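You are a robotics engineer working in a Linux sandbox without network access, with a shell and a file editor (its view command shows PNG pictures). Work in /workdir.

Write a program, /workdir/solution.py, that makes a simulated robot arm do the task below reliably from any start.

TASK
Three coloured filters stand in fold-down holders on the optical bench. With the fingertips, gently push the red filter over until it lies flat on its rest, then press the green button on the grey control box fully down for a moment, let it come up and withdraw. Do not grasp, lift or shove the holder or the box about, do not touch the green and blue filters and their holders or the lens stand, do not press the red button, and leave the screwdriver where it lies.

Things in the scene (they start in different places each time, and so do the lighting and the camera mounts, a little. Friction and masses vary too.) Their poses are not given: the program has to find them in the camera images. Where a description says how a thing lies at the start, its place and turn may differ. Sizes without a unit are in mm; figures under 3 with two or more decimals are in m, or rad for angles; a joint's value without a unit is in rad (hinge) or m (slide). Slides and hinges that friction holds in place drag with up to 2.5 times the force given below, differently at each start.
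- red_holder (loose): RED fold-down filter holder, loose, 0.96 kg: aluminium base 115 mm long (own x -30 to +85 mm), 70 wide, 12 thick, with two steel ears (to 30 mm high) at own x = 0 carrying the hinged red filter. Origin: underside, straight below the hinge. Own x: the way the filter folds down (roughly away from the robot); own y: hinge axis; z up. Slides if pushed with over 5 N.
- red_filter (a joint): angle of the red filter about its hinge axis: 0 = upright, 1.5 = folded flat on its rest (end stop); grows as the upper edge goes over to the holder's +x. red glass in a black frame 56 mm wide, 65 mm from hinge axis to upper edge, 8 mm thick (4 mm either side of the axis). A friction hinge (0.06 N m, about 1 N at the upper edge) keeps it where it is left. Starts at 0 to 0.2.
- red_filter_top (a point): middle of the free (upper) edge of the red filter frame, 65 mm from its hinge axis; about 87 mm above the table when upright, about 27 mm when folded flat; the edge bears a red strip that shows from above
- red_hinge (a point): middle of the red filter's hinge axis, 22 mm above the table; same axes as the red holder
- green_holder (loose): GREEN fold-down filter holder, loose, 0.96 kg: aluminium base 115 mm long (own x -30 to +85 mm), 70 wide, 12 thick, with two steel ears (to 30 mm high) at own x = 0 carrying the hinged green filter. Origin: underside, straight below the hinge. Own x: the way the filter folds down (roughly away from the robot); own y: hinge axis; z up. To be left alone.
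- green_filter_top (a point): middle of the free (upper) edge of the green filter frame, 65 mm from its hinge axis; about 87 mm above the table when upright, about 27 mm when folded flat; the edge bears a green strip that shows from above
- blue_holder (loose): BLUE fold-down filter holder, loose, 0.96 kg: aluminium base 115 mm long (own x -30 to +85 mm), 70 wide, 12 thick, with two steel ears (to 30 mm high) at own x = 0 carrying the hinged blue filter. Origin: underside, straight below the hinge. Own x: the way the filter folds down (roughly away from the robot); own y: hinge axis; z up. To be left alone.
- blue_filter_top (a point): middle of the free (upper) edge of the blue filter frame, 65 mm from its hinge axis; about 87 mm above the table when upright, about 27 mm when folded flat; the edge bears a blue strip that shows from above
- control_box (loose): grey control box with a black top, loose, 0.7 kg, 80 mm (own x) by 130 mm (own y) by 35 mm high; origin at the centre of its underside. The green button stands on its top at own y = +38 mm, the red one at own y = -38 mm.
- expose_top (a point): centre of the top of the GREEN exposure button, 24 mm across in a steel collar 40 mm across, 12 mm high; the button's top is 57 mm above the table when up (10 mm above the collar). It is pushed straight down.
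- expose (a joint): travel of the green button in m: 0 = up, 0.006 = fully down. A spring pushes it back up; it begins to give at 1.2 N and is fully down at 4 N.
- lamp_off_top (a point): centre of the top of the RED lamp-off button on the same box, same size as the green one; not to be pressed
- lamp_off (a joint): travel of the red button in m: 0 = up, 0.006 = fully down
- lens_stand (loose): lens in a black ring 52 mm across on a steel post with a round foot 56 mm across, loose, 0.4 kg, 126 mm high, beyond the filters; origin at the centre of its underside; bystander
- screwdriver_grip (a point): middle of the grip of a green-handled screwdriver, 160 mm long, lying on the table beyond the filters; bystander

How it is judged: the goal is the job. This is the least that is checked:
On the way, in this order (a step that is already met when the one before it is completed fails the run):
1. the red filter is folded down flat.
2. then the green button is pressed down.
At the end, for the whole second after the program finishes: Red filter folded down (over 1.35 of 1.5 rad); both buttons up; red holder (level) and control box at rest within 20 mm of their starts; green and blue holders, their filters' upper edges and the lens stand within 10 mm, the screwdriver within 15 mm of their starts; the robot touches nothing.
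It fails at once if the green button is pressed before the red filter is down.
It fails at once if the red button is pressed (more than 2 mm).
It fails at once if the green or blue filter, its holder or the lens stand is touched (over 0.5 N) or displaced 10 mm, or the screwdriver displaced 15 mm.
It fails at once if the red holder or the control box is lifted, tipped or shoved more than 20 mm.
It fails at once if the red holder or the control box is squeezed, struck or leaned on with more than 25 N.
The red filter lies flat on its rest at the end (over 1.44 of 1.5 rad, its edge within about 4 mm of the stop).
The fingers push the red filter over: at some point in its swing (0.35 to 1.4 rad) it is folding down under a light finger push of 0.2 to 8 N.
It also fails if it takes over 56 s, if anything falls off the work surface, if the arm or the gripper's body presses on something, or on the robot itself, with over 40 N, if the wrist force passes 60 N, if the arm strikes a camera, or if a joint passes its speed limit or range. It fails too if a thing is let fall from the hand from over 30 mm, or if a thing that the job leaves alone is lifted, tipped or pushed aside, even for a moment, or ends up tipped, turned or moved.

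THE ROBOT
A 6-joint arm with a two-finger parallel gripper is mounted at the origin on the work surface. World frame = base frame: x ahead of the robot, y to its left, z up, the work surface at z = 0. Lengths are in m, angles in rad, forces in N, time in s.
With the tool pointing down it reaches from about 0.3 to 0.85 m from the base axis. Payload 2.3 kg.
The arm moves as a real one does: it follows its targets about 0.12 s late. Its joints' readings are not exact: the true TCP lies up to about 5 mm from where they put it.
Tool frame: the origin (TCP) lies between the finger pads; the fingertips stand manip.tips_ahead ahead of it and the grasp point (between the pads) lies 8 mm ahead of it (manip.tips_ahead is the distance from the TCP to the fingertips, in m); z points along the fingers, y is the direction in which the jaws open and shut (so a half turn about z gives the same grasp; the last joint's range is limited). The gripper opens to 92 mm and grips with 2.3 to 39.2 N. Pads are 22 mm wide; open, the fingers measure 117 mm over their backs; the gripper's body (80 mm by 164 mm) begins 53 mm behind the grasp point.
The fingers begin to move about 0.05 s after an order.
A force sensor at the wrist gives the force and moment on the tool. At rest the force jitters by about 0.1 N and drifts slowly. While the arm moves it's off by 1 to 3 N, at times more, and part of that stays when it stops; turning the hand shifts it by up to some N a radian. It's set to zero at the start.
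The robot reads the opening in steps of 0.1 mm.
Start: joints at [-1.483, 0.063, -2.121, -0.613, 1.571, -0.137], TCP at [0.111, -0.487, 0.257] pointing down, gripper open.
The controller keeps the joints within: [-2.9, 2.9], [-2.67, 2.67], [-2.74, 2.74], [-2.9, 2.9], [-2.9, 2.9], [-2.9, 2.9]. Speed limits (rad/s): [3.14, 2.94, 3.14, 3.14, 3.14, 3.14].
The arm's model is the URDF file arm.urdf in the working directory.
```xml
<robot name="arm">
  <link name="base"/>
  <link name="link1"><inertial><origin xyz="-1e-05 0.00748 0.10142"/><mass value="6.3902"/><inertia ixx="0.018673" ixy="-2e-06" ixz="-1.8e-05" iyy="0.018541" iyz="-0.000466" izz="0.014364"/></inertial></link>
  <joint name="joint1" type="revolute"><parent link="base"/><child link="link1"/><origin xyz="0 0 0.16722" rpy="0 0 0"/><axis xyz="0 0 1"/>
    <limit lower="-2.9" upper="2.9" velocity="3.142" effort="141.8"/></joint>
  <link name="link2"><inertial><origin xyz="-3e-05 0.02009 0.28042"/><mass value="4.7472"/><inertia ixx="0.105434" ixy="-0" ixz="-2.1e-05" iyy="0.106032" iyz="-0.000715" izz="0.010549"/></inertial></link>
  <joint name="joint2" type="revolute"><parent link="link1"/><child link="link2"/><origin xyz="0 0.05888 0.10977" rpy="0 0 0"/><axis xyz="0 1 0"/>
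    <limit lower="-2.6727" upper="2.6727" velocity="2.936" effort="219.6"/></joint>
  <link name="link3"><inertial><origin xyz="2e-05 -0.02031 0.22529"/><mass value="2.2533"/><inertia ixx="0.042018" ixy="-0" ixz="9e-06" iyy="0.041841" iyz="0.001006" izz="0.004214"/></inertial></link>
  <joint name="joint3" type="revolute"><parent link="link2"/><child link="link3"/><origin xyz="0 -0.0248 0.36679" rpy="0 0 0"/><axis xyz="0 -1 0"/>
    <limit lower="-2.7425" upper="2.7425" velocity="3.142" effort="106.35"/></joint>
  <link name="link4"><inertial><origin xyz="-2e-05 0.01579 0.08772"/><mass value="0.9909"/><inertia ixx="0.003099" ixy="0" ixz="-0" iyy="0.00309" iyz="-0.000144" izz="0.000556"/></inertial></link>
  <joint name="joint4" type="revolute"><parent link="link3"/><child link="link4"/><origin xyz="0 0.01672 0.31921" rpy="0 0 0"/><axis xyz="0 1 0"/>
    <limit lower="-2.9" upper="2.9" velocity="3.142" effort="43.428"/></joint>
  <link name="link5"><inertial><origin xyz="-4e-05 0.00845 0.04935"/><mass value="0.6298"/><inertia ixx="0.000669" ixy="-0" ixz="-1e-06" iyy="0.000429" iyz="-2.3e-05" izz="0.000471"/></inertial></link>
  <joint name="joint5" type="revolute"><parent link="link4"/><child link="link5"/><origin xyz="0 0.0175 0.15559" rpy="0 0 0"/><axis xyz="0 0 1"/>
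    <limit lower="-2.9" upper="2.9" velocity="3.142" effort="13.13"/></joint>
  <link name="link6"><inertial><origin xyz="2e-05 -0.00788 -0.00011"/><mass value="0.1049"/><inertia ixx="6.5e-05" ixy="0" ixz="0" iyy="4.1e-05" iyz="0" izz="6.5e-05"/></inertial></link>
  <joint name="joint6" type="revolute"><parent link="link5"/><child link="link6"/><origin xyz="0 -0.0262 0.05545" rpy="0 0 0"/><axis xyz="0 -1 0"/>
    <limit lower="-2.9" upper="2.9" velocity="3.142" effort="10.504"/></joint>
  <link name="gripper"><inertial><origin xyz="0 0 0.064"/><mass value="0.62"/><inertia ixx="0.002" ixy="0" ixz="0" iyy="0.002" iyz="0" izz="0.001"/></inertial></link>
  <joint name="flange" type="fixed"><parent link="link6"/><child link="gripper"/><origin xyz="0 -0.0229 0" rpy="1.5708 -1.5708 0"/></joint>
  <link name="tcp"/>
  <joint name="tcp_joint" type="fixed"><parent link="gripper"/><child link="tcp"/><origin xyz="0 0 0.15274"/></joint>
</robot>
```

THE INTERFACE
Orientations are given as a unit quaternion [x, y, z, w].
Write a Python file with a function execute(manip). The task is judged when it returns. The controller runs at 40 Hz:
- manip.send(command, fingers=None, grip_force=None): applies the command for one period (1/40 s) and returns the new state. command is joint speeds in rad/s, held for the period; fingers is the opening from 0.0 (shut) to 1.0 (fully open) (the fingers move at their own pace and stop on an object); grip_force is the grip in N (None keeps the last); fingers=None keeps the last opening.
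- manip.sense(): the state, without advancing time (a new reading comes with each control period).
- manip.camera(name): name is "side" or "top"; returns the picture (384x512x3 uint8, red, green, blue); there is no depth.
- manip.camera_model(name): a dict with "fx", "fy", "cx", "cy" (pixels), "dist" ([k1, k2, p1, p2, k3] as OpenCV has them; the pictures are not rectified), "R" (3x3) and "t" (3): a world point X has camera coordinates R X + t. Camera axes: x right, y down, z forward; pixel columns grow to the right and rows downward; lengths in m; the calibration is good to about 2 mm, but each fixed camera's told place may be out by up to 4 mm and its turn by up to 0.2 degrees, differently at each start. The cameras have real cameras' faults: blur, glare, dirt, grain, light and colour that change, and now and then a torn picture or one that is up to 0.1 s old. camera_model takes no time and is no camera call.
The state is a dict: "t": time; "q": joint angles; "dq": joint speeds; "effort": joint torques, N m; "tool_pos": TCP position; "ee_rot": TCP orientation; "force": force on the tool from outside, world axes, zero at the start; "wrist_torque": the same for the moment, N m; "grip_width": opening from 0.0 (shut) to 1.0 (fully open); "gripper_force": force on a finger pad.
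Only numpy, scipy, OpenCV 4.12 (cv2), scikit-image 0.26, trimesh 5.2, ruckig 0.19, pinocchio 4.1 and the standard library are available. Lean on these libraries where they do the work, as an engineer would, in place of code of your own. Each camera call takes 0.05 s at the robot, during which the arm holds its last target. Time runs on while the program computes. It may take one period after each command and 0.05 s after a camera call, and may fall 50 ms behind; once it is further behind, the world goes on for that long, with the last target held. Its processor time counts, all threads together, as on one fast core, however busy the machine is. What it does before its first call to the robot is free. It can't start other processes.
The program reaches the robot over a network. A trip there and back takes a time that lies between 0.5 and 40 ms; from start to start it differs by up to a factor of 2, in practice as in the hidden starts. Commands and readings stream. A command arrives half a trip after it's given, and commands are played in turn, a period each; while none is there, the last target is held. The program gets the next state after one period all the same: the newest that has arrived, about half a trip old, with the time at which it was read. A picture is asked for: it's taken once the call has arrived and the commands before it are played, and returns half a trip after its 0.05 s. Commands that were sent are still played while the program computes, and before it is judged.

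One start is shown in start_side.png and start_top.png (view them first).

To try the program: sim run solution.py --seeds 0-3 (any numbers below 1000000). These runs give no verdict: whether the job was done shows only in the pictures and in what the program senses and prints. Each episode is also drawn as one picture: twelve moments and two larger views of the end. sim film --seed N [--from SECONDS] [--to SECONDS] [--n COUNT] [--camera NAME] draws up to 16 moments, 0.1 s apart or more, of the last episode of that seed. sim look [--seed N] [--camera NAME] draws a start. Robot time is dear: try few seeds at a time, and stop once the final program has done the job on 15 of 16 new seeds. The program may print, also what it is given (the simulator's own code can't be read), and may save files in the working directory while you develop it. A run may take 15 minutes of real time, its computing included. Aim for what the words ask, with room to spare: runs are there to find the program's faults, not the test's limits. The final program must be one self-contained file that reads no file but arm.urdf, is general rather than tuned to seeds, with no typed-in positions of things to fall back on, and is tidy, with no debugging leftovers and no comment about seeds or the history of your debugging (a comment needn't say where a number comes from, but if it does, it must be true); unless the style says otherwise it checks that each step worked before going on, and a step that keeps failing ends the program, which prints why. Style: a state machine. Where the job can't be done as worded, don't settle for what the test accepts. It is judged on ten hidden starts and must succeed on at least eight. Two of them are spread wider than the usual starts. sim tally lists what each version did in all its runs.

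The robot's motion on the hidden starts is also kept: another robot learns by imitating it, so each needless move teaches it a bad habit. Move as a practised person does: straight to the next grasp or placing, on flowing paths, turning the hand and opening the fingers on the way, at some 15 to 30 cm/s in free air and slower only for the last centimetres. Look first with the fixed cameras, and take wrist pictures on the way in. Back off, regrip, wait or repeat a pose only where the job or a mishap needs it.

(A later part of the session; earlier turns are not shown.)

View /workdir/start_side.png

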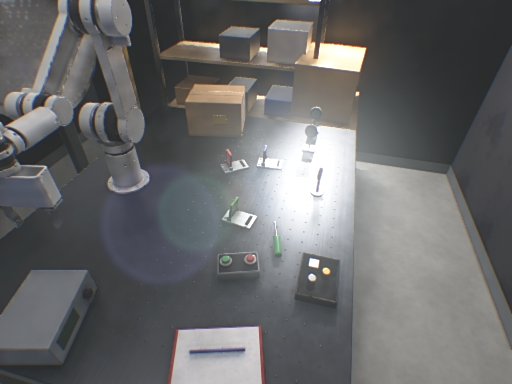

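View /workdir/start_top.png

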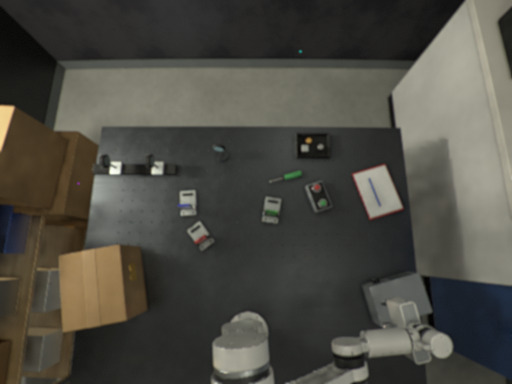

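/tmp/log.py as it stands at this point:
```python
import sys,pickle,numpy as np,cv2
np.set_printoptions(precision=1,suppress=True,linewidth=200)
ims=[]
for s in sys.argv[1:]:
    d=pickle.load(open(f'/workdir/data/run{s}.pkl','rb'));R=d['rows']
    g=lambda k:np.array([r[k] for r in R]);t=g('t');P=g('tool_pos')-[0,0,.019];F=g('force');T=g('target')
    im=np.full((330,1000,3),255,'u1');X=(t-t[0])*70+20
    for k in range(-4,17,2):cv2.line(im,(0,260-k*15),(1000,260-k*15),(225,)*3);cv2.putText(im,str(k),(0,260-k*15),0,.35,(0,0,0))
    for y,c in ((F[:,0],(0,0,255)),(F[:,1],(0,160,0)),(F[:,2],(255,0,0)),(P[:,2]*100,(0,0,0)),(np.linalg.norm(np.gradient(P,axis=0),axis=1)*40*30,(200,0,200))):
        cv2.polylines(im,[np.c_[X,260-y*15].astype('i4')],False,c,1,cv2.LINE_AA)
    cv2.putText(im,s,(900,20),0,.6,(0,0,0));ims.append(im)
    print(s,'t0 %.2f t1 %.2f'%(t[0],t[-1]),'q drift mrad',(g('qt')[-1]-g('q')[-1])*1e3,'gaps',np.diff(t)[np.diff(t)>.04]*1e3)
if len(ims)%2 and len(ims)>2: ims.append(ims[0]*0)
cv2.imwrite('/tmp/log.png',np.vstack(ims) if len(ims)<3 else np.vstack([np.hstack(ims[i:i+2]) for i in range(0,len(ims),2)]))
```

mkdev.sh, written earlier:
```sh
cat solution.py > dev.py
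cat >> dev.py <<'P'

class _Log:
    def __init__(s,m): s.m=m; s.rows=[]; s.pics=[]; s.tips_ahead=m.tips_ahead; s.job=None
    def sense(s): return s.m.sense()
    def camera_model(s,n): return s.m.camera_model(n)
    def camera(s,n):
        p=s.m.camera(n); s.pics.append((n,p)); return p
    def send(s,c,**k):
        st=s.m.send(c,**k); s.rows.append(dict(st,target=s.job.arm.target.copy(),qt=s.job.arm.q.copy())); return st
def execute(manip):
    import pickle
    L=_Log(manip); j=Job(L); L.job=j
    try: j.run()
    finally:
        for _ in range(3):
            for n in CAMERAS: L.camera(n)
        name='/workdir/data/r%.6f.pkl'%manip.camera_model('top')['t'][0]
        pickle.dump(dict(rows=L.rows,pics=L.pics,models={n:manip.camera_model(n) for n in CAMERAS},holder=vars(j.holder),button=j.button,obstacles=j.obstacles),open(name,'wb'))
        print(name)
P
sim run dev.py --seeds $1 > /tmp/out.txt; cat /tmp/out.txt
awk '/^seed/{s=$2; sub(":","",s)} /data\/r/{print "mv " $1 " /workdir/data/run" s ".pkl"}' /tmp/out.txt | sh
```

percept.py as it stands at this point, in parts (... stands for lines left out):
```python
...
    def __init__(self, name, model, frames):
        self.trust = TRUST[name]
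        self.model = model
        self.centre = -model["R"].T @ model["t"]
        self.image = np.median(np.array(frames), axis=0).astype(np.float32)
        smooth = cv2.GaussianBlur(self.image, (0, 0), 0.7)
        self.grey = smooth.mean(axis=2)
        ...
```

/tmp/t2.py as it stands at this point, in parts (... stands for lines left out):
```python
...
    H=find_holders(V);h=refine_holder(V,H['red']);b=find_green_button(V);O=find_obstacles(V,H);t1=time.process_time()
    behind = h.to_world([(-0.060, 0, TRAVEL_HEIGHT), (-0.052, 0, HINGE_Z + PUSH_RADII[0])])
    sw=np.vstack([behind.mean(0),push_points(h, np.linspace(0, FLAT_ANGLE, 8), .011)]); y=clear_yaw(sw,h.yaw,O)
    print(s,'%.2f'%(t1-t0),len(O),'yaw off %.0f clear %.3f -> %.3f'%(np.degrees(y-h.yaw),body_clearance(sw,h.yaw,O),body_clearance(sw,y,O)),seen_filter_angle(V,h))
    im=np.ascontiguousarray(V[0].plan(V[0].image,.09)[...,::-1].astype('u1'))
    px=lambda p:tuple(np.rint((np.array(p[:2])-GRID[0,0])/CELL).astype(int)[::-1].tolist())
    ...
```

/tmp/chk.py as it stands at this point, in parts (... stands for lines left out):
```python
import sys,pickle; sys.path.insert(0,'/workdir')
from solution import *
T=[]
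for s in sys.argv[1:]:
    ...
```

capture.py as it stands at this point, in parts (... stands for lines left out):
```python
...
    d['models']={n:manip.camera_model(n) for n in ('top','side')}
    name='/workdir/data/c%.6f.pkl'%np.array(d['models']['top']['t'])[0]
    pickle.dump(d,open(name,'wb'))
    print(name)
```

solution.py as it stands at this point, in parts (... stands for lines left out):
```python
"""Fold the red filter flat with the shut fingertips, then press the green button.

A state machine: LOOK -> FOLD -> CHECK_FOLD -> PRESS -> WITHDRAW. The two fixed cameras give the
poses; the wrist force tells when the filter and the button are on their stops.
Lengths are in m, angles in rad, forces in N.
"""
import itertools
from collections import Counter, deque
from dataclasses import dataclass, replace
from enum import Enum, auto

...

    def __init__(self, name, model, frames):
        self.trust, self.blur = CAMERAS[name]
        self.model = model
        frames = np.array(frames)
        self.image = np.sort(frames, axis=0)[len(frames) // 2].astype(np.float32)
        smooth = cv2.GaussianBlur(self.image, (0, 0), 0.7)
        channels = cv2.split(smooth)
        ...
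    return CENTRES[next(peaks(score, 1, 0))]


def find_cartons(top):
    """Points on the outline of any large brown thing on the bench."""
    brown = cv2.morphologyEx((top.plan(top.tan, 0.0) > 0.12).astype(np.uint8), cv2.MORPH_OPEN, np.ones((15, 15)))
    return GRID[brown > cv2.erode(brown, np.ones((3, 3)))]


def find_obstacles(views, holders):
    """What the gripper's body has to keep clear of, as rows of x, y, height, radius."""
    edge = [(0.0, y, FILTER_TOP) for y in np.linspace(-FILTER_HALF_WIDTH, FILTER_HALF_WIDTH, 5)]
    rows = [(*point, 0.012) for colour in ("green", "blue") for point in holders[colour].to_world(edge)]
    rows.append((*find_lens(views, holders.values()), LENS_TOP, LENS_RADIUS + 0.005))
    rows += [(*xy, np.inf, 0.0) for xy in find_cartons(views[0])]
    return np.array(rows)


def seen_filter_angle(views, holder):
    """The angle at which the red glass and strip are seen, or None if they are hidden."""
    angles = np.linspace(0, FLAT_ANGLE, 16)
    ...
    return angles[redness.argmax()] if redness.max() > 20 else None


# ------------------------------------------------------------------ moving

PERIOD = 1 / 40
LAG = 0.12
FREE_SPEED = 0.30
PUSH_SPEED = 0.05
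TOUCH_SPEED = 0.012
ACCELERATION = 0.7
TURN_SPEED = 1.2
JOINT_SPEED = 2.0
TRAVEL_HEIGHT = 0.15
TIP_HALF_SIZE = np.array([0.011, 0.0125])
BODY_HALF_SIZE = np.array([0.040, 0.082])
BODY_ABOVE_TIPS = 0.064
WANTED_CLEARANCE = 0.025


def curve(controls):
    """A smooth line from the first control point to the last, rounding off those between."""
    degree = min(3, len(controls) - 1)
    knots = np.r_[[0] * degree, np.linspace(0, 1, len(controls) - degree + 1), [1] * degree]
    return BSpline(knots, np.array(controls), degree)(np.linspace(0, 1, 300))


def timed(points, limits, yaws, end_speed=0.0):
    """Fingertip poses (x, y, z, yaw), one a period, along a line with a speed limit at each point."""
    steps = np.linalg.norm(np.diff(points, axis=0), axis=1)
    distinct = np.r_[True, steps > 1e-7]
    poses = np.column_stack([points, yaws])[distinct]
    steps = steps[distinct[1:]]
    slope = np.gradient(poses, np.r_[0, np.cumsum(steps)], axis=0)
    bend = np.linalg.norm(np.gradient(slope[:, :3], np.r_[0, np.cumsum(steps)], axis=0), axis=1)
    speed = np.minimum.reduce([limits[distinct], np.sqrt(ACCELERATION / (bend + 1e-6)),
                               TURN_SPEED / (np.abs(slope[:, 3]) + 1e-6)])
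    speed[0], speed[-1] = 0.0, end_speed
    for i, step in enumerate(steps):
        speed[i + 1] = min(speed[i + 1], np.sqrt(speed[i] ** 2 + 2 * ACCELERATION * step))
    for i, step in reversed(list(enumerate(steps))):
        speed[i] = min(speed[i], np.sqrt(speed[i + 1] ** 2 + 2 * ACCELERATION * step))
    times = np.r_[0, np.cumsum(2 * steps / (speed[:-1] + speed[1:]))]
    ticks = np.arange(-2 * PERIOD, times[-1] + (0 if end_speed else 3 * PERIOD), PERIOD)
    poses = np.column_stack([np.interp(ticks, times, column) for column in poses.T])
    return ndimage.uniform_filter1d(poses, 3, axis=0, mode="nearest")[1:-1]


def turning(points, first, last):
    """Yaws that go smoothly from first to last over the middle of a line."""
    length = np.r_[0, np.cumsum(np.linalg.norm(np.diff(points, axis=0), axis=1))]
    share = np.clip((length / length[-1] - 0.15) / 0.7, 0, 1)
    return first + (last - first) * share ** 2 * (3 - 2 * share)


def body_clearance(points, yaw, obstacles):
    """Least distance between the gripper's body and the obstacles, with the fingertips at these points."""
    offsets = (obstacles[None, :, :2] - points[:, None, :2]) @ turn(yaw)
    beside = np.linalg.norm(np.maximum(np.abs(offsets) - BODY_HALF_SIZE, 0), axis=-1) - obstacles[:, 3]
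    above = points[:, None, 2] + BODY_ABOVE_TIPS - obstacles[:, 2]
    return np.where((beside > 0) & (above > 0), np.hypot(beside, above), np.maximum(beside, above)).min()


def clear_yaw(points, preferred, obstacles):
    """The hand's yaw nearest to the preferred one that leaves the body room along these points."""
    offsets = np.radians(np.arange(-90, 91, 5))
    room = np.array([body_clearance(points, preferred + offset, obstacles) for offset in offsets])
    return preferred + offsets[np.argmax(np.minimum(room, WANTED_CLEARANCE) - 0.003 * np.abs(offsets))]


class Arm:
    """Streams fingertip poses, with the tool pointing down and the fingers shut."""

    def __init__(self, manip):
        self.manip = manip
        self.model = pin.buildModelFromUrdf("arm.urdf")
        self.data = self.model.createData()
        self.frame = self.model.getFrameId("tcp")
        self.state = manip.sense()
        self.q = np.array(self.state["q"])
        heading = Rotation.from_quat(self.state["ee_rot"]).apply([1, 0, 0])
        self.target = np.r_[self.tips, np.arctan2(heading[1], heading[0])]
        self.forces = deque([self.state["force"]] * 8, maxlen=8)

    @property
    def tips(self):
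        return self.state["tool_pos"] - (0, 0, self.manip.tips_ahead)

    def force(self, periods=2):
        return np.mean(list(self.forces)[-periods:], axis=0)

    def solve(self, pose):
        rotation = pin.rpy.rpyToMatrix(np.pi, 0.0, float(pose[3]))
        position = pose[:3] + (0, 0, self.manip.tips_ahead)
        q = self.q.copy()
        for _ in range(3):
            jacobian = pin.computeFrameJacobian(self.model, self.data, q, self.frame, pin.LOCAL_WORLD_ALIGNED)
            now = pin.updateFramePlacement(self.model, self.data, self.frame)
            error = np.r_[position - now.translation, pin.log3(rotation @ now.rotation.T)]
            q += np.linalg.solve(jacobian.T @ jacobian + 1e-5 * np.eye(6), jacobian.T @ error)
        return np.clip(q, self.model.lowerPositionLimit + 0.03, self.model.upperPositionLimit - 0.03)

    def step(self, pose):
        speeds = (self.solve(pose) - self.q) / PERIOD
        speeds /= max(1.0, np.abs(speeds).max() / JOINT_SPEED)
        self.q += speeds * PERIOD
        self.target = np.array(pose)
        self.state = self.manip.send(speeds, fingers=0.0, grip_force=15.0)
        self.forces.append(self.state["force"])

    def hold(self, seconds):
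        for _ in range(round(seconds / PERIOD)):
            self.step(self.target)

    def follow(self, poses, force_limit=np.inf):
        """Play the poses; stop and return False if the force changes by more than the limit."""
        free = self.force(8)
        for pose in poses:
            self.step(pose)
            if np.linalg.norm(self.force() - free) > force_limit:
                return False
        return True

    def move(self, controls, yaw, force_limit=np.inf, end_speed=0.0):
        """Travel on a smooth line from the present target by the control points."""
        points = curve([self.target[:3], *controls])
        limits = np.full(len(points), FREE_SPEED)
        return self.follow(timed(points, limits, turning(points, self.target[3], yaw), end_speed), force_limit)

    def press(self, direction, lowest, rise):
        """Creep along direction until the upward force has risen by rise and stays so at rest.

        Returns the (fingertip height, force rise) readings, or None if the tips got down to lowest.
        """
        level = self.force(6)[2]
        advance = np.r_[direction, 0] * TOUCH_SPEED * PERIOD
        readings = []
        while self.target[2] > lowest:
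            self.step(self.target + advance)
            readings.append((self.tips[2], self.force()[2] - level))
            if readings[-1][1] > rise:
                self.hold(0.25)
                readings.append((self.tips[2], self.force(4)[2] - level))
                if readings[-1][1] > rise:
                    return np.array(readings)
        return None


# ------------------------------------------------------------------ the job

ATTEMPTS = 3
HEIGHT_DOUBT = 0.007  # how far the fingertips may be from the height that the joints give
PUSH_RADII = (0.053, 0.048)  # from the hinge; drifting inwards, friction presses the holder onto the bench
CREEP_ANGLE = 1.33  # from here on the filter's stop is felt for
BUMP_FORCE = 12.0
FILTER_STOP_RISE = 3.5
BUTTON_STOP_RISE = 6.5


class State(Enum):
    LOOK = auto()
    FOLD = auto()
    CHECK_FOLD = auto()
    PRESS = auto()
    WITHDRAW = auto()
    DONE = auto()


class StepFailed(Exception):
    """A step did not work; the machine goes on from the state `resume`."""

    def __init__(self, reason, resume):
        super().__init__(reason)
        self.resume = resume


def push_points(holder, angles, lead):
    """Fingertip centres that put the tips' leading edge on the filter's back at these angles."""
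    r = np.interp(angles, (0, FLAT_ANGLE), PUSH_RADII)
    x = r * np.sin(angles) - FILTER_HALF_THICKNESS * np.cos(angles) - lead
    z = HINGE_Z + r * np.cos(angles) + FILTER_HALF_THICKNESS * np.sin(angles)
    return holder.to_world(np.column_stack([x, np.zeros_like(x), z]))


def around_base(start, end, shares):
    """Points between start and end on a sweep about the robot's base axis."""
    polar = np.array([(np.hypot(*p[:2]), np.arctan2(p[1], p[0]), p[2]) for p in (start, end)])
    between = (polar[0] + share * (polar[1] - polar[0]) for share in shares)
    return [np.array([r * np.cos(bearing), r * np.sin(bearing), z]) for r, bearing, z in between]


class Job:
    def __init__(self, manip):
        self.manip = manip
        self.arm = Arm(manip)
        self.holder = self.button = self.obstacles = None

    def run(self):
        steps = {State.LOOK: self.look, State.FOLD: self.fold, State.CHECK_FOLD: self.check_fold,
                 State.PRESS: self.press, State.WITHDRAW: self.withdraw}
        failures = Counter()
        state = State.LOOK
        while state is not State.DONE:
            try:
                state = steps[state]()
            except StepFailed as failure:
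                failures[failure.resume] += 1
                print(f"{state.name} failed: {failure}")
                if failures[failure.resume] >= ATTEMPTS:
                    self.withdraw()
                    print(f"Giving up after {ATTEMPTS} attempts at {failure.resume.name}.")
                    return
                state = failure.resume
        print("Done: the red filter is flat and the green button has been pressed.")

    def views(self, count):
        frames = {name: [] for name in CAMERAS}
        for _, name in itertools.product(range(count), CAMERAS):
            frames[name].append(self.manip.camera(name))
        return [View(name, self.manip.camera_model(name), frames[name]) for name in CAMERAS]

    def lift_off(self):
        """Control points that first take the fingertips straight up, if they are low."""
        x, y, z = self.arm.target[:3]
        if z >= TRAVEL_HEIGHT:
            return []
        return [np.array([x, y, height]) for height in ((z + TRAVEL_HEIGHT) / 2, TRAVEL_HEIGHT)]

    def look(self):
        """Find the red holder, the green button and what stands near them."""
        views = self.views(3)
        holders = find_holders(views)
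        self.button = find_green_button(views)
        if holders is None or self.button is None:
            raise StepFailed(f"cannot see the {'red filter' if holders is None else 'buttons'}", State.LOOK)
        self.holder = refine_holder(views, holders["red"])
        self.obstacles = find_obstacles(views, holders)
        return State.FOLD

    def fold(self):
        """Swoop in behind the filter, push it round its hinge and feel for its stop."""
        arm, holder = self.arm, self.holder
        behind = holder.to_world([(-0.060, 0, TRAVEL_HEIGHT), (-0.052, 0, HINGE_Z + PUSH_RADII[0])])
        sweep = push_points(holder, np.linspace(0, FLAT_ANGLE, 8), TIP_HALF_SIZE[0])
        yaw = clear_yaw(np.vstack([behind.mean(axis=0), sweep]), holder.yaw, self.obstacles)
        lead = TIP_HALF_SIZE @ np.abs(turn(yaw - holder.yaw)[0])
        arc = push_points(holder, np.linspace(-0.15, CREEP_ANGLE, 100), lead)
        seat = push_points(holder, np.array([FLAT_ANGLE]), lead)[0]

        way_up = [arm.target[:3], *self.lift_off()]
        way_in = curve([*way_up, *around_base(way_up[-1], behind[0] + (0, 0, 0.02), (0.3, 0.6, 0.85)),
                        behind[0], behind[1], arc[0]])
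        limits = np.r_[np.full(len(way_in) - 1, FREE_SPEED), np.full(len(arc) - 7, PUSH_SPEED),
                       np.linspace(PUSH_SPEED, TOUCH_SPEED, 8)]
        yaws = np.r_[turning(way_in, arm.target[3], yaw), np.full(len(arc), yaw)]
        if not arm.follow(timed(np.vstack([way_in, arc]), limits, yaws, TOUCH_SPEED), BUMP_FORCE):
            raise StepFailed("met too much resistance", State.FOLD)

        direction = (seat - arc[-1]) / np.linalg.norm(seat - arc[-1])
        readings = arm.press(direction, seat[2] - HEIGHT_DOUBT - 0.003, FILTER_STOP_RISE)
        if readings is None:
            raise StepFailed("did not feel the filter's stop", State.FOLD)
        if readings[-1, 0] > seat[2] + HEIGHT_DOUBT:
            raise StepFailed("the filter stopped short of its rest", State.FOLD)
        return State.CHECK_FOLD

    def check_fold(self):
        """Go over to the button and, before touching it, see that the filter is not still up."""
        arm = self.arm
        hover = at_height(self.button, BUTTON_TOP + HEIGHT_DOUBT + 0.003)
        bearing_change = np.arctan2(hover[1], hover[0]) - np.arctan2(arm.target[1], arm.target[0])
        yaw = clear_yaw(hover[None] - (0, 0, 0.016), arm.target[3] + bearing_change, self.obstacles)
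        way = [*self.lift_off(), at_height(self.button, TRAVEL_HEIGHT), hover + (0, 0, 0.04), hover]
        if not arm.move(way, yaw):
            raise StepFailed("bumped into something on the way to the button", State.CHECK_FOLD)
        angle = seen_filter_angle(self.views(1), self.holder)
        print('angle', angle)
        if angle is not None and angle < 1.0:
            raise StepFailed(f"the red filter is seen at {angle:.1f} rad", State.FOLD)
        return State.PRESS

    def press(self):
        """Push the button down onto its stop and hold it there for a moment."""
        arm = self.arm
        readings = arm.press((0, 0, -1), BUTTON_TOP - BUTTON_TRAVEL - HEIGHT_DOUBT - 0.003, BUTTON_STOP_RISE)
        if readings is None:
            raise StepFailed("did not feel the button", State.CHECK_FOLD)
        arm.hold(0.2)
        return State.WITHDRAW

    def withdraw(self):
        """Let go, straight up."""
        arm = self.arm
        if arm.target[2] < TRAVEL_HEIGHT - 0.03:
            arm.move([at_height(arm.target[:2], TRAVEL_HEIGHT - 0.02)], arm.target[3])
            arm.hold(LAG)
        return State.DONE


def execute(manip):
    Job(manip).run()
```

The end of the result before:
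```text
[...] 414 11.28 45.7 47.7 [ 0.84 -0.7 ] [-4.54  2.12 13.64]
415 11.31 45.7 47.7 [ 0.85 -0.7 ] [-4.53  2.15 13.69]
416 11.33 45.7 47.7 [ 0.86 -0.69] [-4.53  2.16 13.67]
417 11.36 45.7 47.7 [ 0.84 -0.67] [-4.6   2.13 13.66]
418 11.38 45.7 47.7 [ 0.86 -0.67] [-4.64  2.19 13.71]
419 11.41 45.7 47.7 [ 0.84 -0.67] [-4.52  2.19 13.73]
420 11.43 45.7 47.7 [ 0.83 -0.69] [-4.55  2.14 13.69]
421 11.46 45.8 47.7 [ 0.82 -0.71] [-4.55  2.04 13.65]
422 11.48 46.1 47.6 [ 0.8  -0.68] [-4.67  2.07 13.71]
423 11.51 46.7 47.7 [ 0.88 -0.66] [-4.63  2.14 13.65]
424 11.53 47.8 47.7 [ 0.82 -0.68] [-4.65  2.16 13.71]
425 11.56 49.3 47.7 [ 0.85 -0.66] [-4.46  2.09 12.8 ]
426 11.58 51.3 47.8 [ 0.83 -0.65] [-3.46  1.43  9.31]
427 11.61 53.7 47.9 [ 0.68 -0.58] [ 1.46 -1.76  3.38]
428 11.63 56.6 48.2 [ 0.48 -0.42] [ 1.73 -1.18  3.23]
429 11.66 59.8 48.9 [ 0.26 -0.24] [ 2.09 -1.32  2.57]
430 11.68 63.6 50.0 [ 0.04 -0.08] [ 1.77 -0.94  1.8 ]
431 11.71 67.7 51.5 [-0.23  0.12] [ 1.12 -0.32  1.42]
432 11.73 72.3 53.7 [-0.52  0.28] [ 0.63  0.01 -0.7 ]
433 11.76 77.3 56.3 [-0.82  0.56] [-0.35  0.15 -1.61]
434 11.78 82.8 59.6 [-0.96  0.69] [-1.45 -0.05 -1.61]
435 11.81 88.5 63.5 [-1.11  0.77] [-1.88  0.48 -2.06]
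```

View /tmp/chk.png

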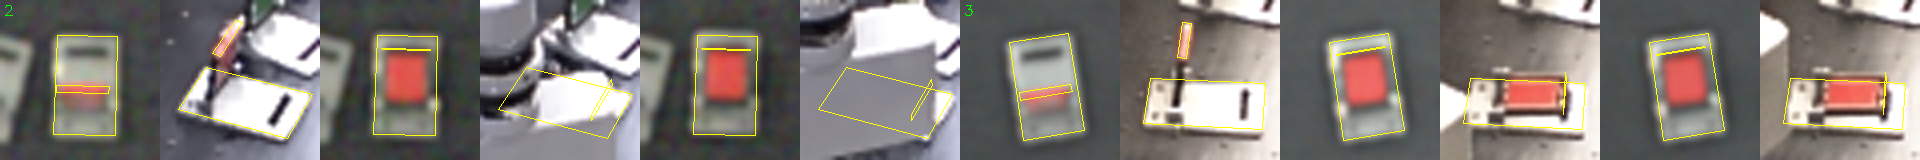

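```bash
cd /workdir; python3 - <<'E'
s=open('solution.py').read()
def rep(a,b):
    global s
    assert s.count(a)==1,a
    s=s.replace(a,b)
def between(a,b,new):
    global s
    i=s.index(a); j=s.index(b,i) if b else len(s)
    s=s[:i]+new+s[j:]
rep("LOOK -> FOLD -> CHECK_FOLD -> PRESS -> WITHDRAW. The two fixed cameras give the\nposes; the wrist force tells when the filter and the button are on their stops.",
    "LOOK -> FOLD -> GO_TO_BUTTON -> CHECK_FOLD -> PRESS -> RELEASE, with LOOK_AGAIN if\nthe button is missed. The two fixed cameras give the poses; the wrist force tells when the filter and\nthe button are on their stops.")
rep("from dataclasses import dataclass, replace","from dataclasses import dataclass")
rep("        self.model = model\n        frames","        self.model = model\n        self.centre = -model[\"R\"].T @ model[\"t\"]\n        frames")
between("def find_cartons","def find_obstacles",'''def find_cartons(views):
    """Points on the outline of any large thing on the bench that is brown in both views."""
    top, side = (v.plan(v.tan, 0.0) for v in views)
    brown = cv2.morphologyEx(((top > 0.12) & (side > 0.05)).astype(np.uint8), cv2.MORPH_OPEN, np.ones((15, 15)))
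    return GRID[brown > cv2.erode(brown, np.ones((3, 3)))]


''')
rep("find_cartons(views[0])","find_cartons(views)")
between("def seen_filter_angle","# ------------------------------------------------------------------ moving",'''def looks_flat(view, holder):
    """Whether the red glass reaches out to the rest; None if the view shows too little red to tell."""
    def redness(angle):
        r, y = np.meshgrid((0.042, 0.046, 0.050), (-0.012, 0.0, 0.012))
        points = np.stack([r * np.sin(angle), y, HINGE_Z + r * np.cos(angle)], axis=-1)
        return view.sample(view.colour["red"], holder.to_world(points)).mean()

    strongest = max(redness(angle) for angle in np.linspace(0, FLAT_ANGLE, 11))
    return bool(redness(FLAT_ANGLE) > 0.3 * strongest) if strongest > 15 else None


''')
between("PERIOD = 1 / 40",None,'''PERIOD = 1 / 40
FREE_SPEED = 0.30
PUSH_SPEED = 0.05
RELEASE_SPEED = 0.02
TOUCH_SPEED = 0.012
HOMING_RATE = 3.0  # speed allowed per metre still to go, on the way in to a thing
ACCELERATION = 0.7
TURN_SPEED = 1.2
JOINT_SPEED = 2.0
TRAVEL_HEIGHT = 0.155
BUMP_FORCE = 10.0
EASE_OFF = 0.0007  # takes back part of the way that the arm still has to follow when a stop is felt
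TIP_HALF_SIZE = np.array([0.011, 0.0125])
BODY_HALF_SIZE = np.array([0.040, 0.082])
BODY_ABOVE_TIPS = 0.064
WANTED_CLEARANCE = 0.025


def curve(controls):
    """A smooth line from the first control point to the last, rounding off those between."""
    degree = min(3, len(controls) - 1)
    knots = np.r_[[0] * degree, np.linspace(0, 1, len(controls) - degree + 1), [1] * degree]
    return BSpline(knots, np.array(controls), degree)(np.linspace(0, 1, 300))


def distances(points):
    """Length of a line up to each of its points."""
    return np.r_[0, np.cumsum(np.linalg.norm(np.diff(points, axis=0), axis=1))]


def homing_speeds(points, arrival_speed):
    """Speed limits that are high in free air and fall off over the last centimetres."""
    along = distances(points)
    return np.minimum(FREE_SPEED, arrival_speed + HOMING_RATE * (along[-1] - along))


def turning(points, first, last):
    """Yaws that go smoothly from first to last over the middle of a line."""
    along = distances(points)
    share = np.clip((along / along[-1] - 0.15) / 0.7, 0, 1)
    return first + (last - first) * share ** 2 * (3 - 2 * share)


def timed(points, yaws, limits, end_speed=0.0):
    """Fingertip poses (x, y, z, yaw), one a period, along a line with a speed limit at each point."""
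    poses = np.column_stack([points, yaws])
    along = distances(points)
    slope = np.gradient(poses, along, axis=0)
    bend = np.linalg.norm(np.gradient(slope[:, :3], along, axis=0), axis=1)
    speed = np.minimum.reduce([limits, np.sqrt(ACCELERATION / (bend + 1e-6)),
                               TURN_SPEED / (np.abs(slope[:, 3]) + 1e-6)])
    speed[0], speed[-1] = 0.0, end_speed
    # One rise and one fall of speed, each within the acceleration limit.
    gain = 2 * ACCELERATION * along
    squared = np.minimum(gain + np.minimum.accumulate(speed ** 2 - gain),
                         np.minimum.accumulate((speed ** 2 + gain)[::-1])[::-1] - gain)
    speed = np.sqrt(np.maximum(squared, 0))
    peak = np.argmax(speed - 0.01 * np.abs(along - along[-1] / 2))
    speed = np.r_[np.minimum.accumulate(speed[peak::-1])[:0:-1], np.minimum.accumulate(speed[peak:])]
    times = np.r_[0, np.cumsum(2 * np.diff(along) / (speed[:-1] + speed[1:]))]
    ticks = np.arange(-2 * PERIOD, times[-1] + (0 if end_speed else 3 * PERIOD), PERIOD)
    poses = np.column_stack([np.interp(ticks, times, column) for column in poses.T])
    return ndimage.uniform_filter1d(poses, 3, axis=0, mode="nearest")[1:-1]


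def around_base(start, end):
    """Control points between start and end for a sweep about the robot's base axis."""
    first, last = (np.array([np.hypot(x, y), np.arctan2(y, x), z]) for x, y, z in (start, end))
    between = (first + share * (last - first) for share in (0.3, 0.6, 0.85))
    return [np.array([r * np.cos(bearing), r * np.sin(bearing), z]) for r, bearing, z in between]


def body_clearance(points, yaw, obstacles):
    """Least distance between the gripper's body and the obstacles, with the fingertips at these points."""
    offsets = (obstacles[None, :, :2] - points[:, None, :2]) @ turn(yaw)
    beside = np.linalg.norm(np.maximum(np.abs(offsets) - BODY_HALF_SIZE, 0), axis=-1) - obstacles[:, 3]
    above = points[:, None, 2] + BODY_ABOVE_TIPS - obstacles[:, 2]
    return np.where((beside > 0) & (above > 0), np.hypot(beside, above), np.maximum(beside, above)).min()


def clear_yaw(points, preferred, obstacles):
    """The hand's yaw nearest to the preferred one that leaves the body room along these points."""
    offsets = np.radians(np.arange(-90, 91, 5))
    room = np.array([body_clearance(points, preferred + offset, obstacles) for offset in offsets])
    return preferred + offsets[np.argmax(np.minimum(room, WANTED_CLEARANCE) - 0.008 * np.abs(offsets))]


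class Arm:
    """Streams fingertip poses, with the tool pointing down and the fingers shut."""

    def __init__(self, manip):
        self.manip = manip
        self.model = pin.buildModelFromUrdf("arm.urdf")
        self.data = self.model.createData()
        self.frame = self.model.getFrameId("tcp")
        self.state = manip.sense()
        self.q = np.array(self.state["q"])
        heading = Rotation.from_quat(self.state["ee_rot"]).apply([1, 0, 0])
        self.target = np.r_[self.tips, np.arctan2(heading[1], heading[0])]
        self.forces = deque([self.state["force"]] * 8, maxlen=8)

    @property
    def tips(self):
        return self.state["tool_pos"] - (0, 0, self.manip.tips_ahead)

    def hides(self, eye, point):
        """Whether the arm or the hand may be in the line of sight from eye to point."""
        pin.forwardKinematics(self.model, self.data, self.q)
        joints = np.array([placement.translation for placement in self.data.oMi])
        links = np.linspace(joints[:-1], joints[1:], 8).reshape(-1, 3)
        body = self.target[:3] + at_height(np.outer((-0.05, 0.05), turn(self.target[3])[:, 1]), 0.09)
        offsets = np.vstack([links, body, self.target[:3] + (0, 0, 0.06)]) - point
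        sight = (eye - point) / np.linalg.norm(eye - point)
        return np.linalg.norm(offsets - np.outer(np.maximum(offsets @ sight, 0), sight), axis=1).min() < 0.075

    def solve(self, pose):
        rotation = pin.rpy.rpyToMatrix(np.pi, 0.0, float(pose[3]))
        position = pose[:3] + (0, 0, self.manip.tips_ahead)
        q = self.q.copy()
        for _ in range(3):
            jacobian = pin.computeFrameJacobian(self.model, self.data, q, self.frame, pin.LOCAL_WORLD_ALIGNED)
            now = pin.updateFramePlacement(self.model, self.data, self.frame)
            error = np.r_[position - now.translation, pin.log3(rotation @ now.rotation.T)]
            q += np.linalg.solve(jacobian.T @ jacobian + 1e-5 * np.eye(6), jacobian.T @ error)
        return np.clip(q, self.model.lowerPositionLimit + 0.03, self.model.upperPositionLimit - 0.03)

    def step(self, pose):
        """Command one period; returns the fingertips' height and the upward force on them."""
        speeds = (self.solve(pose) - self.q) / PERIOD
        speeds /= max(1.0, np.abs(speeds).max() / JOINT_SPEED)
        self.q += speeds * PERIOD
        self.target = np.array(pose)
        self.state = self.manip.send(speeds, fingers=0.0, grip_force=15.0)
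        self.forces.append(self.state["force"])
        return self.tips[2], self.state["force"][2]

    def hold(self, seconds):
        return [self.step(self.target) for _ in range(round(seconds / PERIOD))]

    def follow(self, poses):
        """Play the poses; stop and return False if the hand bumps into something."""
        for pose in poses:
            self.step(pose)
            sizes = np.linalg.norm(self.forces, axis=1)
            if sizes[-2:].mean() - sizes[:4].mean() > BUMP_FORCE:
                return False
        return True

    def lift_off(self):
        """First control points of a move: the present target, and straight up from it if it is low."""
        x, y, z = self.target[:3]
        heights = np.linspace(z, TRAVEL_HEIGHT, 3) if z < TRAVEL_HEIGHT - 0.01 else [z]
        return [np.array([x, y, height]) for height in heights]

    def move(self, controls, yaw):
        """Travel by the control points and come to rest at the last; False on a bump."""
        points = curve(controls)
        return self.follow(timed(points, turning(points, self.target[3], yaw), homing_speeds(points, PUSH_SPEED)))

    def press(self, direction, lowest, rise):
        """Creep along direction until the upward force has risen by rise and stays so at rest.

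        Returns the force level before the rise and the readings on the way, or None if the
        fingertips got down to lowest without meeting a stop.
        """
        advance = np.r_[direction, 0] * TOUCH_SPEED * PERIOD
        earlier = [force[2] for force in self.forces][-4:]
        readings = []
        while self.target[2] > lowest:
            readings.append(self.step(self.target + advance))
            level = np.median(earlier + [force for _, force in readings[:8]])
            if readings[-1][1] > level + rise:
                self.step(self.target + (0, 0, EASE_OFF, 0))
                if np.mean(self.hold(0.2)[-4:], axis=0)[1] > level + rise:
                    return level, readings
        return None


# ------------------------------------------------------------------ the job

ATTEMPTS = 3
HEIGHT_DOUBT = 0.008  # how far the fingertips may be from the height that the joints give
PUSH_RADII = (0.053, 0.048)  # from the hinge; drifting inwards, friction presses the holder onto the bench
CREEP_ANGLE = 1.33  # from here on the filter's stop is felt for
FILTER_STOP_RISE = 3.5
BUTTON_STOP_RISE = 5.5
BUTTON_GAP = 0.006  # left above the button before creeping onto it
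SPRING_FORCE = 1.0  # least force by which the button's spring is recognised


class State(Enum):
    LOOK = auto()
    FOLD = auto()
    GO_TO_BUTTON = auto()
    CHECK_FOLD = auto()
    PRESS = auto()
    RELEASE = auto()
    LOOK_AGAIN = auto()
    DONE = auto()


class StepFailed(Exception):
    """A step did not work; the machine goes on from the state `resume`."""

    def __init__(self, reason, resume):
        super().__init__(reason)
        self.resume = resume


def push_points(holder, angles, lead):
    """Fingertip centres that put the tips' leading edge, lead ahead of them, on the filter's back."""
    r = np.interp(angles, (0, FLAT_ANGLE), PUSH_RADII)
    x = r * np.sin(angles) - FILTER_HALF_THICKNESS * np.cos(angles) - lead
    z = HINGE_Z + r * np.cos(angles) + FILTER_HALF_THICKNESS * np.sin(angles)
    return holder.to_world(np.column_stack([x, np.zeros_like(x), z]))


class Job:
    def __init__(self, manip):
        self.manip = manip
        self.arm = Arm(manip)
        self.home = self.arm.target.copy()
        self.holder = self.button = self.obstacles = None
        self.height_offset = 0.0  # fingertip height by the joints less the true one, felt on the flat filter
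        self.free_force = self.stop_height = None  # felt on the way down onto the button

    def run(self):
        steps = {State.LOOK: self.look, State.FOLD: self.fold, State.GO_TO_BUTTON: self.go_to_button,
                 State.CHECK_FOLD: self.check_fold, State.PRESS: self.press, State.RELEASE: self.release,
                 State.LOOK_AGAIN: self.look_again}
        failures = Counter()
        state = State.LOOK
        while state is not State.DONE:
            try:
                state = steps[state]()
            except StepFailed as failure:
                print(f"{state.name} failed: {failure}")
                state = failure.resume
                failures[state] += 1
                if failures[state] >= ATTEMPTS:
                    self.withdraw()
                    print(f"Giving up after {ATTEMPTS} attempts: {failure}")
                    return
        print("Done: the red filter is flat and the green button was pressed and released.")

    def views(self, count, names=tuple(CAMERAS)):
        frames = {name: [] for name in names}
        for _, name in itertools.product(range(count), names):
            frames[name].append(self.manip.camera(name))
        return [View(name, self.manip.camera_model(name), frames[name]) for name in names]

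    def look(self):
        """Find the red holder, the green button and what stands near them."""
        views = self.views(3)
        holders = find_holders(views)
        self.button = find_green_button(views)
        if holders is None or self.button is None:
            raise StepFailed(f"cannot see the {'red filter' if holders is None else 'buttons'}", State.LOOK)
        self.holder = refine_holder(views, holders["red"])
        self.obstacles = find_obstacles(views, holders)
        return State.FOLD

    def fold(self):
        """Swoop in behind the filter, push it round its hinge and feel for its stop."""
        arm, holder = self.arm, self.holder
        behind = holder.to_world([(-0.065, 0, TRAVEL_HEIGHT), (-0.055, 0, HINGE_Z + PUSH_RADII[0])])
        sweep = push_points(holder, np.linspace(0, FLAT_ANGLE, 8), TIP_HALF_SIZE[0])
        yaw = clear_yaw(np.vstack([behind.mean(axis=0), sweep]), holder.yaw, self.obstacles)
        lead = TIP_HALF_SIZE @ np.abs(turn(yaw - holder.yaw)[0])
        arc = push_points(holder, np.linspace(-0.1, CREEP_ANGLE, 100), lead)
        seat = push_points(holder, np.array([FLAT_ANGLE]), lead)[0]

        way_up = arm.lift_off()
        way_in = curve([*way_up, *around_base(way_up[-1], behind[0]), *behind, arc[0]])[:-1]
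        yaws = np.r_[turning(way_in, arm.target[3], yaw), np.full(len(arc), yaw)]
        limits = np.r_[homing_speeds(way_in, PUSH_SPEED), np.minimum(homing_speeds(arc, 0.03), PUSH_SPEED)]
        if not arm.follow(timed(np.vstack([way_in, arc]), yaws, limits, TOUCH_SPEED)):
            raise StepFailed("met too much resistance", State.FOLD)

        direction = (seat - arc[-1]) / np.linalg.norm(seat - arc[-1])
        if arm.press(direction, seat[2] - HEIGHT_DOUBT - 0.003, FILTER_STOP_RISE) is None:
            raise StepFailed("did not feel the filter's stop", State.FOLD)
        self.height_offset = arm.tips[2] - seat[2]
        if self.height_offset > HEIGHT_DOUBT:
            raise StepFailed("the filter stopped short of its rest", State.FOLD)
        return State.GO_TO_BUTTON

    def go_to_button(self):
        """Hop over the other things to just above the green button."""
        arm = self.arm
        hover = at_height(self.button, BUTTON_TOP + self.height_offset + BUTTON_GAP)
        pressed = at_height(self.button, BUTTON_TOP - BUTTON_TRAVEL)
        swing = np.arctan2(hover[1], hover[0]) - np.arctan2(arm.target[1], arm.target[0])
        yaw = clear_yaw(pressed[None], arm.target[3] + swing, self.obstacles)
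        way_down = np.linspace(at_height(self.button, TRAVEL_HEIGHT), hover, 3)
        if not arm.move([*arm.lift_off(), *way_down], yaw):
            raise StepFailed("bumped into something on the way to the button", State.LOOK_AGAIN)
        return State.CHECK_FOLD

    def check_fold(self):
        """Before touching the button, ask a camera that the arm does not block whether the filter is down."""
        glass = self.holder.to_world([0.046, 0, HINGE_Z])
        for name in CAMERAS:
            model = self.manip.camera_model(name)
            if self.arm.hides(-model["R"].T @ model["t"], glass):
                continue
            if looks_flat(*self.views(1, [name]), self.holder) is False:
                if looks_flat(*self.views(3, [name]), self.holder) is False:
                    raise StepFailed("the red filter is seen to be still up", State.FOLD)
            break
        return State.PRESS

    def feels_spring(self, readings):
        """Whether the button's spring bore on the fingertips in the middle of its travel."""
        forces = [force for z, force in readings if 0.001 < z - self.stop_height < BUTTON_TRAVEL - 0.002]
        return bool(forces) and np.mean(forces) > self.free_force + SPRING_FORCE

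    def press(self):
        """Push the button down onto its stop and hold it there for a moment."""
        arm = self.arm
        felt = arm.press((0, 0, -1), BUTTON_TOP - BUTTON_TRAVEL + self.height_offset - HEIGHT_DOUBT, BUTTON_STOP_RISE)
        if felt is None:
            raise StepFailed("did not feel the button", State.LOOK_AGAIN)
        self.free_force, readings = felt
        self.stop_height = arm.tips[2]
        if not self.feels_spring(readings):
            raise StepFailed("pressed on something that does not give like the button", State.LOOK_AGAIN)
        arm.hold(0.2)
        return State.RELEASE

    def release(self):
        """Let the button come up under the fingertips and carry on upwards."""
        if not self.feels_spring(self.withdraw(BUTTON_TRAVEL + 0.002)):
            raise StepFailed("the button did not come up", State.GO_TO_BUTTON)
        return State.DONE

    def withdraw(self, slow_part=0.0):
        """Go straight up, clear of everything; returns the readings on the way."""
        arm = self.arm
        start = arm.target
        if start[2] > TRAVEL_HEIGHT - 0.04:
            return []
        points = np.linspace(start[:3], at_height(start[:2], TRAVEL_HEIGHT - 0.03), 100)
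        limits = np.where(distances(points) < slow_part, RELEASE_SPEED, FREE_SPEED)
        readings = [arm.step(pose) for pose in timed(points, np.full(len(points), start[3]), limits)]
        return readings + arm.hold(0.15)

    def look_again(self):
        """Swing out of the cameras' way and find the button anew."""
        arm = self.arm
        if np.linalg.norm(arm.target - self.home) > 0.01:
            way_up = arm.lift_off()
            if not arm.move([*way_up, *around_base(way_up[-1], self.home[:3]), self.home[:3]], self.home[3]):
                raise StepFailed("bumped into something while backing off", State.LOOK_AGAIN)
        self.button = find_green_button(self.views(3))
        if self.button is None:
            raise StepFailed("cannot see the buttons", State.LOOK_AGAIN)
        return State.GO_TO_BUTTON


def execute(manip):
    Job(manip).run()
''')
rep("        self.centre = -model[\"R\"].T @ model[\"t\"]\n","")
open('solution.py','w').write(s)
E
sed -i 's/seen_filter_angle(V,h)/[looks_flat(v,h) for v in V]/' /tmp/t2.py; OMP_NUM_THREADS=1 python3 /tmp/t2.py
sed -i 's/^from solution import \*/from solution import *\nfrom dataclasses import replace/; s/d\[.pics.\]\[6:8\]/d["pics"][6:7]*2/' /tmp/chk.py
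sed -i "s/        print(name)/        print('offset %.1f stop %.1f'%(j.height_offset*1e3,(j.stop_height or 0)*1e3),[n for n,_ in L.pics[6:-6]]); print(name)/" mkdev.sh
for s in 2 16 28; do sh mkdev.sh $s; done; python3 /tmp/log.py 2 16 28
```

View /tmp/log.png

```text
0 2.55 152 yaw off -35 clear 0.012 -> 0.028 [False, False]
1 0.52 164 yaw off 45 clear 0.014 -> 0.027 [False, False]
2 0.44 157 yaw off -25 clear 0.006 -> 0.025 [False, False]
3 0.46 152 yaw off 0 clear 0.054 -> 0.054 [False, False]
10 0.39 84 yaw off 0 clear 0.086 -> 0.086 [False, None]
11 0.37 198 yaw off 0 clear 0.178 -> 0.178 [False, False]
12 0.40 156 yaw off 0 clear 0.052 -> 0.052 [False, False]
13 0.38 161 yaw off 0 clear 0.054 -> 0.054 [False, False]
14 0.39 175 yaw off 0 clear 0.042 -> 0.042 [False, False]
15 0.41 151 yaw off 0 clear 0.094 -> 0.094 [False, False]
16 0.39 158 yaw off 0 clear 0.018 -> 0.018 [False, False]
17 0.41 207 yaw off 0 clear 0.037 -> 0.037 [False, False]
18 0.40 194 yaw off 15 clear 0.011 -> 0.028 [False, False]
19 0.38 151 yaw off 0 clear 0.028 -> 0.028 [False, False]
21 0.40 205 yaw off 0 clear 0.031 -> 0.031 [False, False]
22 0.38 156 yaw off 0 clear 0.035 -> 0.035 [False, False]
26 0.39 151 yaw off 0 clear 0.026 -> 0.026 [False, False]
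27 0.45 155 yaw off 0 clear 0.161 -> 0.161 [False, False]
28 0.39 150 yaw off 55 clear 0.006 -> 0.025 [False, False]
29 0.37 152 yaw off 0 clear 0.033 -> 0.033 [False, False]
31 0.44 144 yaw off 0 clear 0.131 -> 0.131 [False, None]
33 0.44 67 yaw off 0 clear 0.084 -> 0.084 [False, False]
36 0.48 156 yaw off 0 clear 0.057 -> 0.057 [False, False]
41 0.43 146 yaw off 0 clear 0.110 -> 0.110 [False, False]
46 0.59 154 yaw off 0 clear 0.045 -> 0.045 [False, False]
seed 2: ran (13.58 s, 0.33 s of it while the program computed)
  peaks (forces smoothed over 0.04 s; joint_speed as a share of its limit): {'wrist_N': 12.41, 'joint_speed': 0.26}
  printed:
    Done: the red filter is flat and the green button was pressed and released.
    offset -3.2 stop 47.7 ['top']
    /workdir/data/r0.018477.pkl
seed 2 drawn, picture: /workdir/pics/film_28_2.png
1 run
seed 16: ran (15.67 s, 0.49 s of it while the program computed)
  peaks (forces smoothed over 0.04 s; joint_speed as a share of its limit): {'wrist_N': 12.94, 'joint_speed': 0.24}
  printed:
    Done: the red filter is flat and the green button was pressed and released.
    offset -3.6 stop 47.7 ['top']
    /workdir/data/r-0.076796.pkl
seed 16 drawn, picture: /workdir/pics/film_29_16.png
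1 run
seed 28: ran (15.27 s, 0.37 s of it while the program computed)
  peaks (forces smoothed over 0.04 s; joint_speed as a share of its limit): {'wrist_N': 17.76, 'joint_speed': 0.26}
  printed:
    Done: the red filter is flat and the green button was pressed and released.
    offset -3.8 stop 47.6 ['top']
    /workdir/data/r-0.066612.pkl
seed 28 drawn, picture: /workdir/pics/film_30_28.png
1 run
2 t0 0.58 t1 11.86 q drift mrad [-0.1  1.4  0.8  1.2 -0.2  0.1] gaps [75.]
16 t0 0.78 t1 13.98 q drift mrad [-0.   1.3  1.   1.1 -0.   0. ] gaps [75.]
28 t0 0.65 t1 13.56 q drift mrad [ 0.3  1.5  0.8  1.2  0.3 -0. ] gaps [83.3]
```

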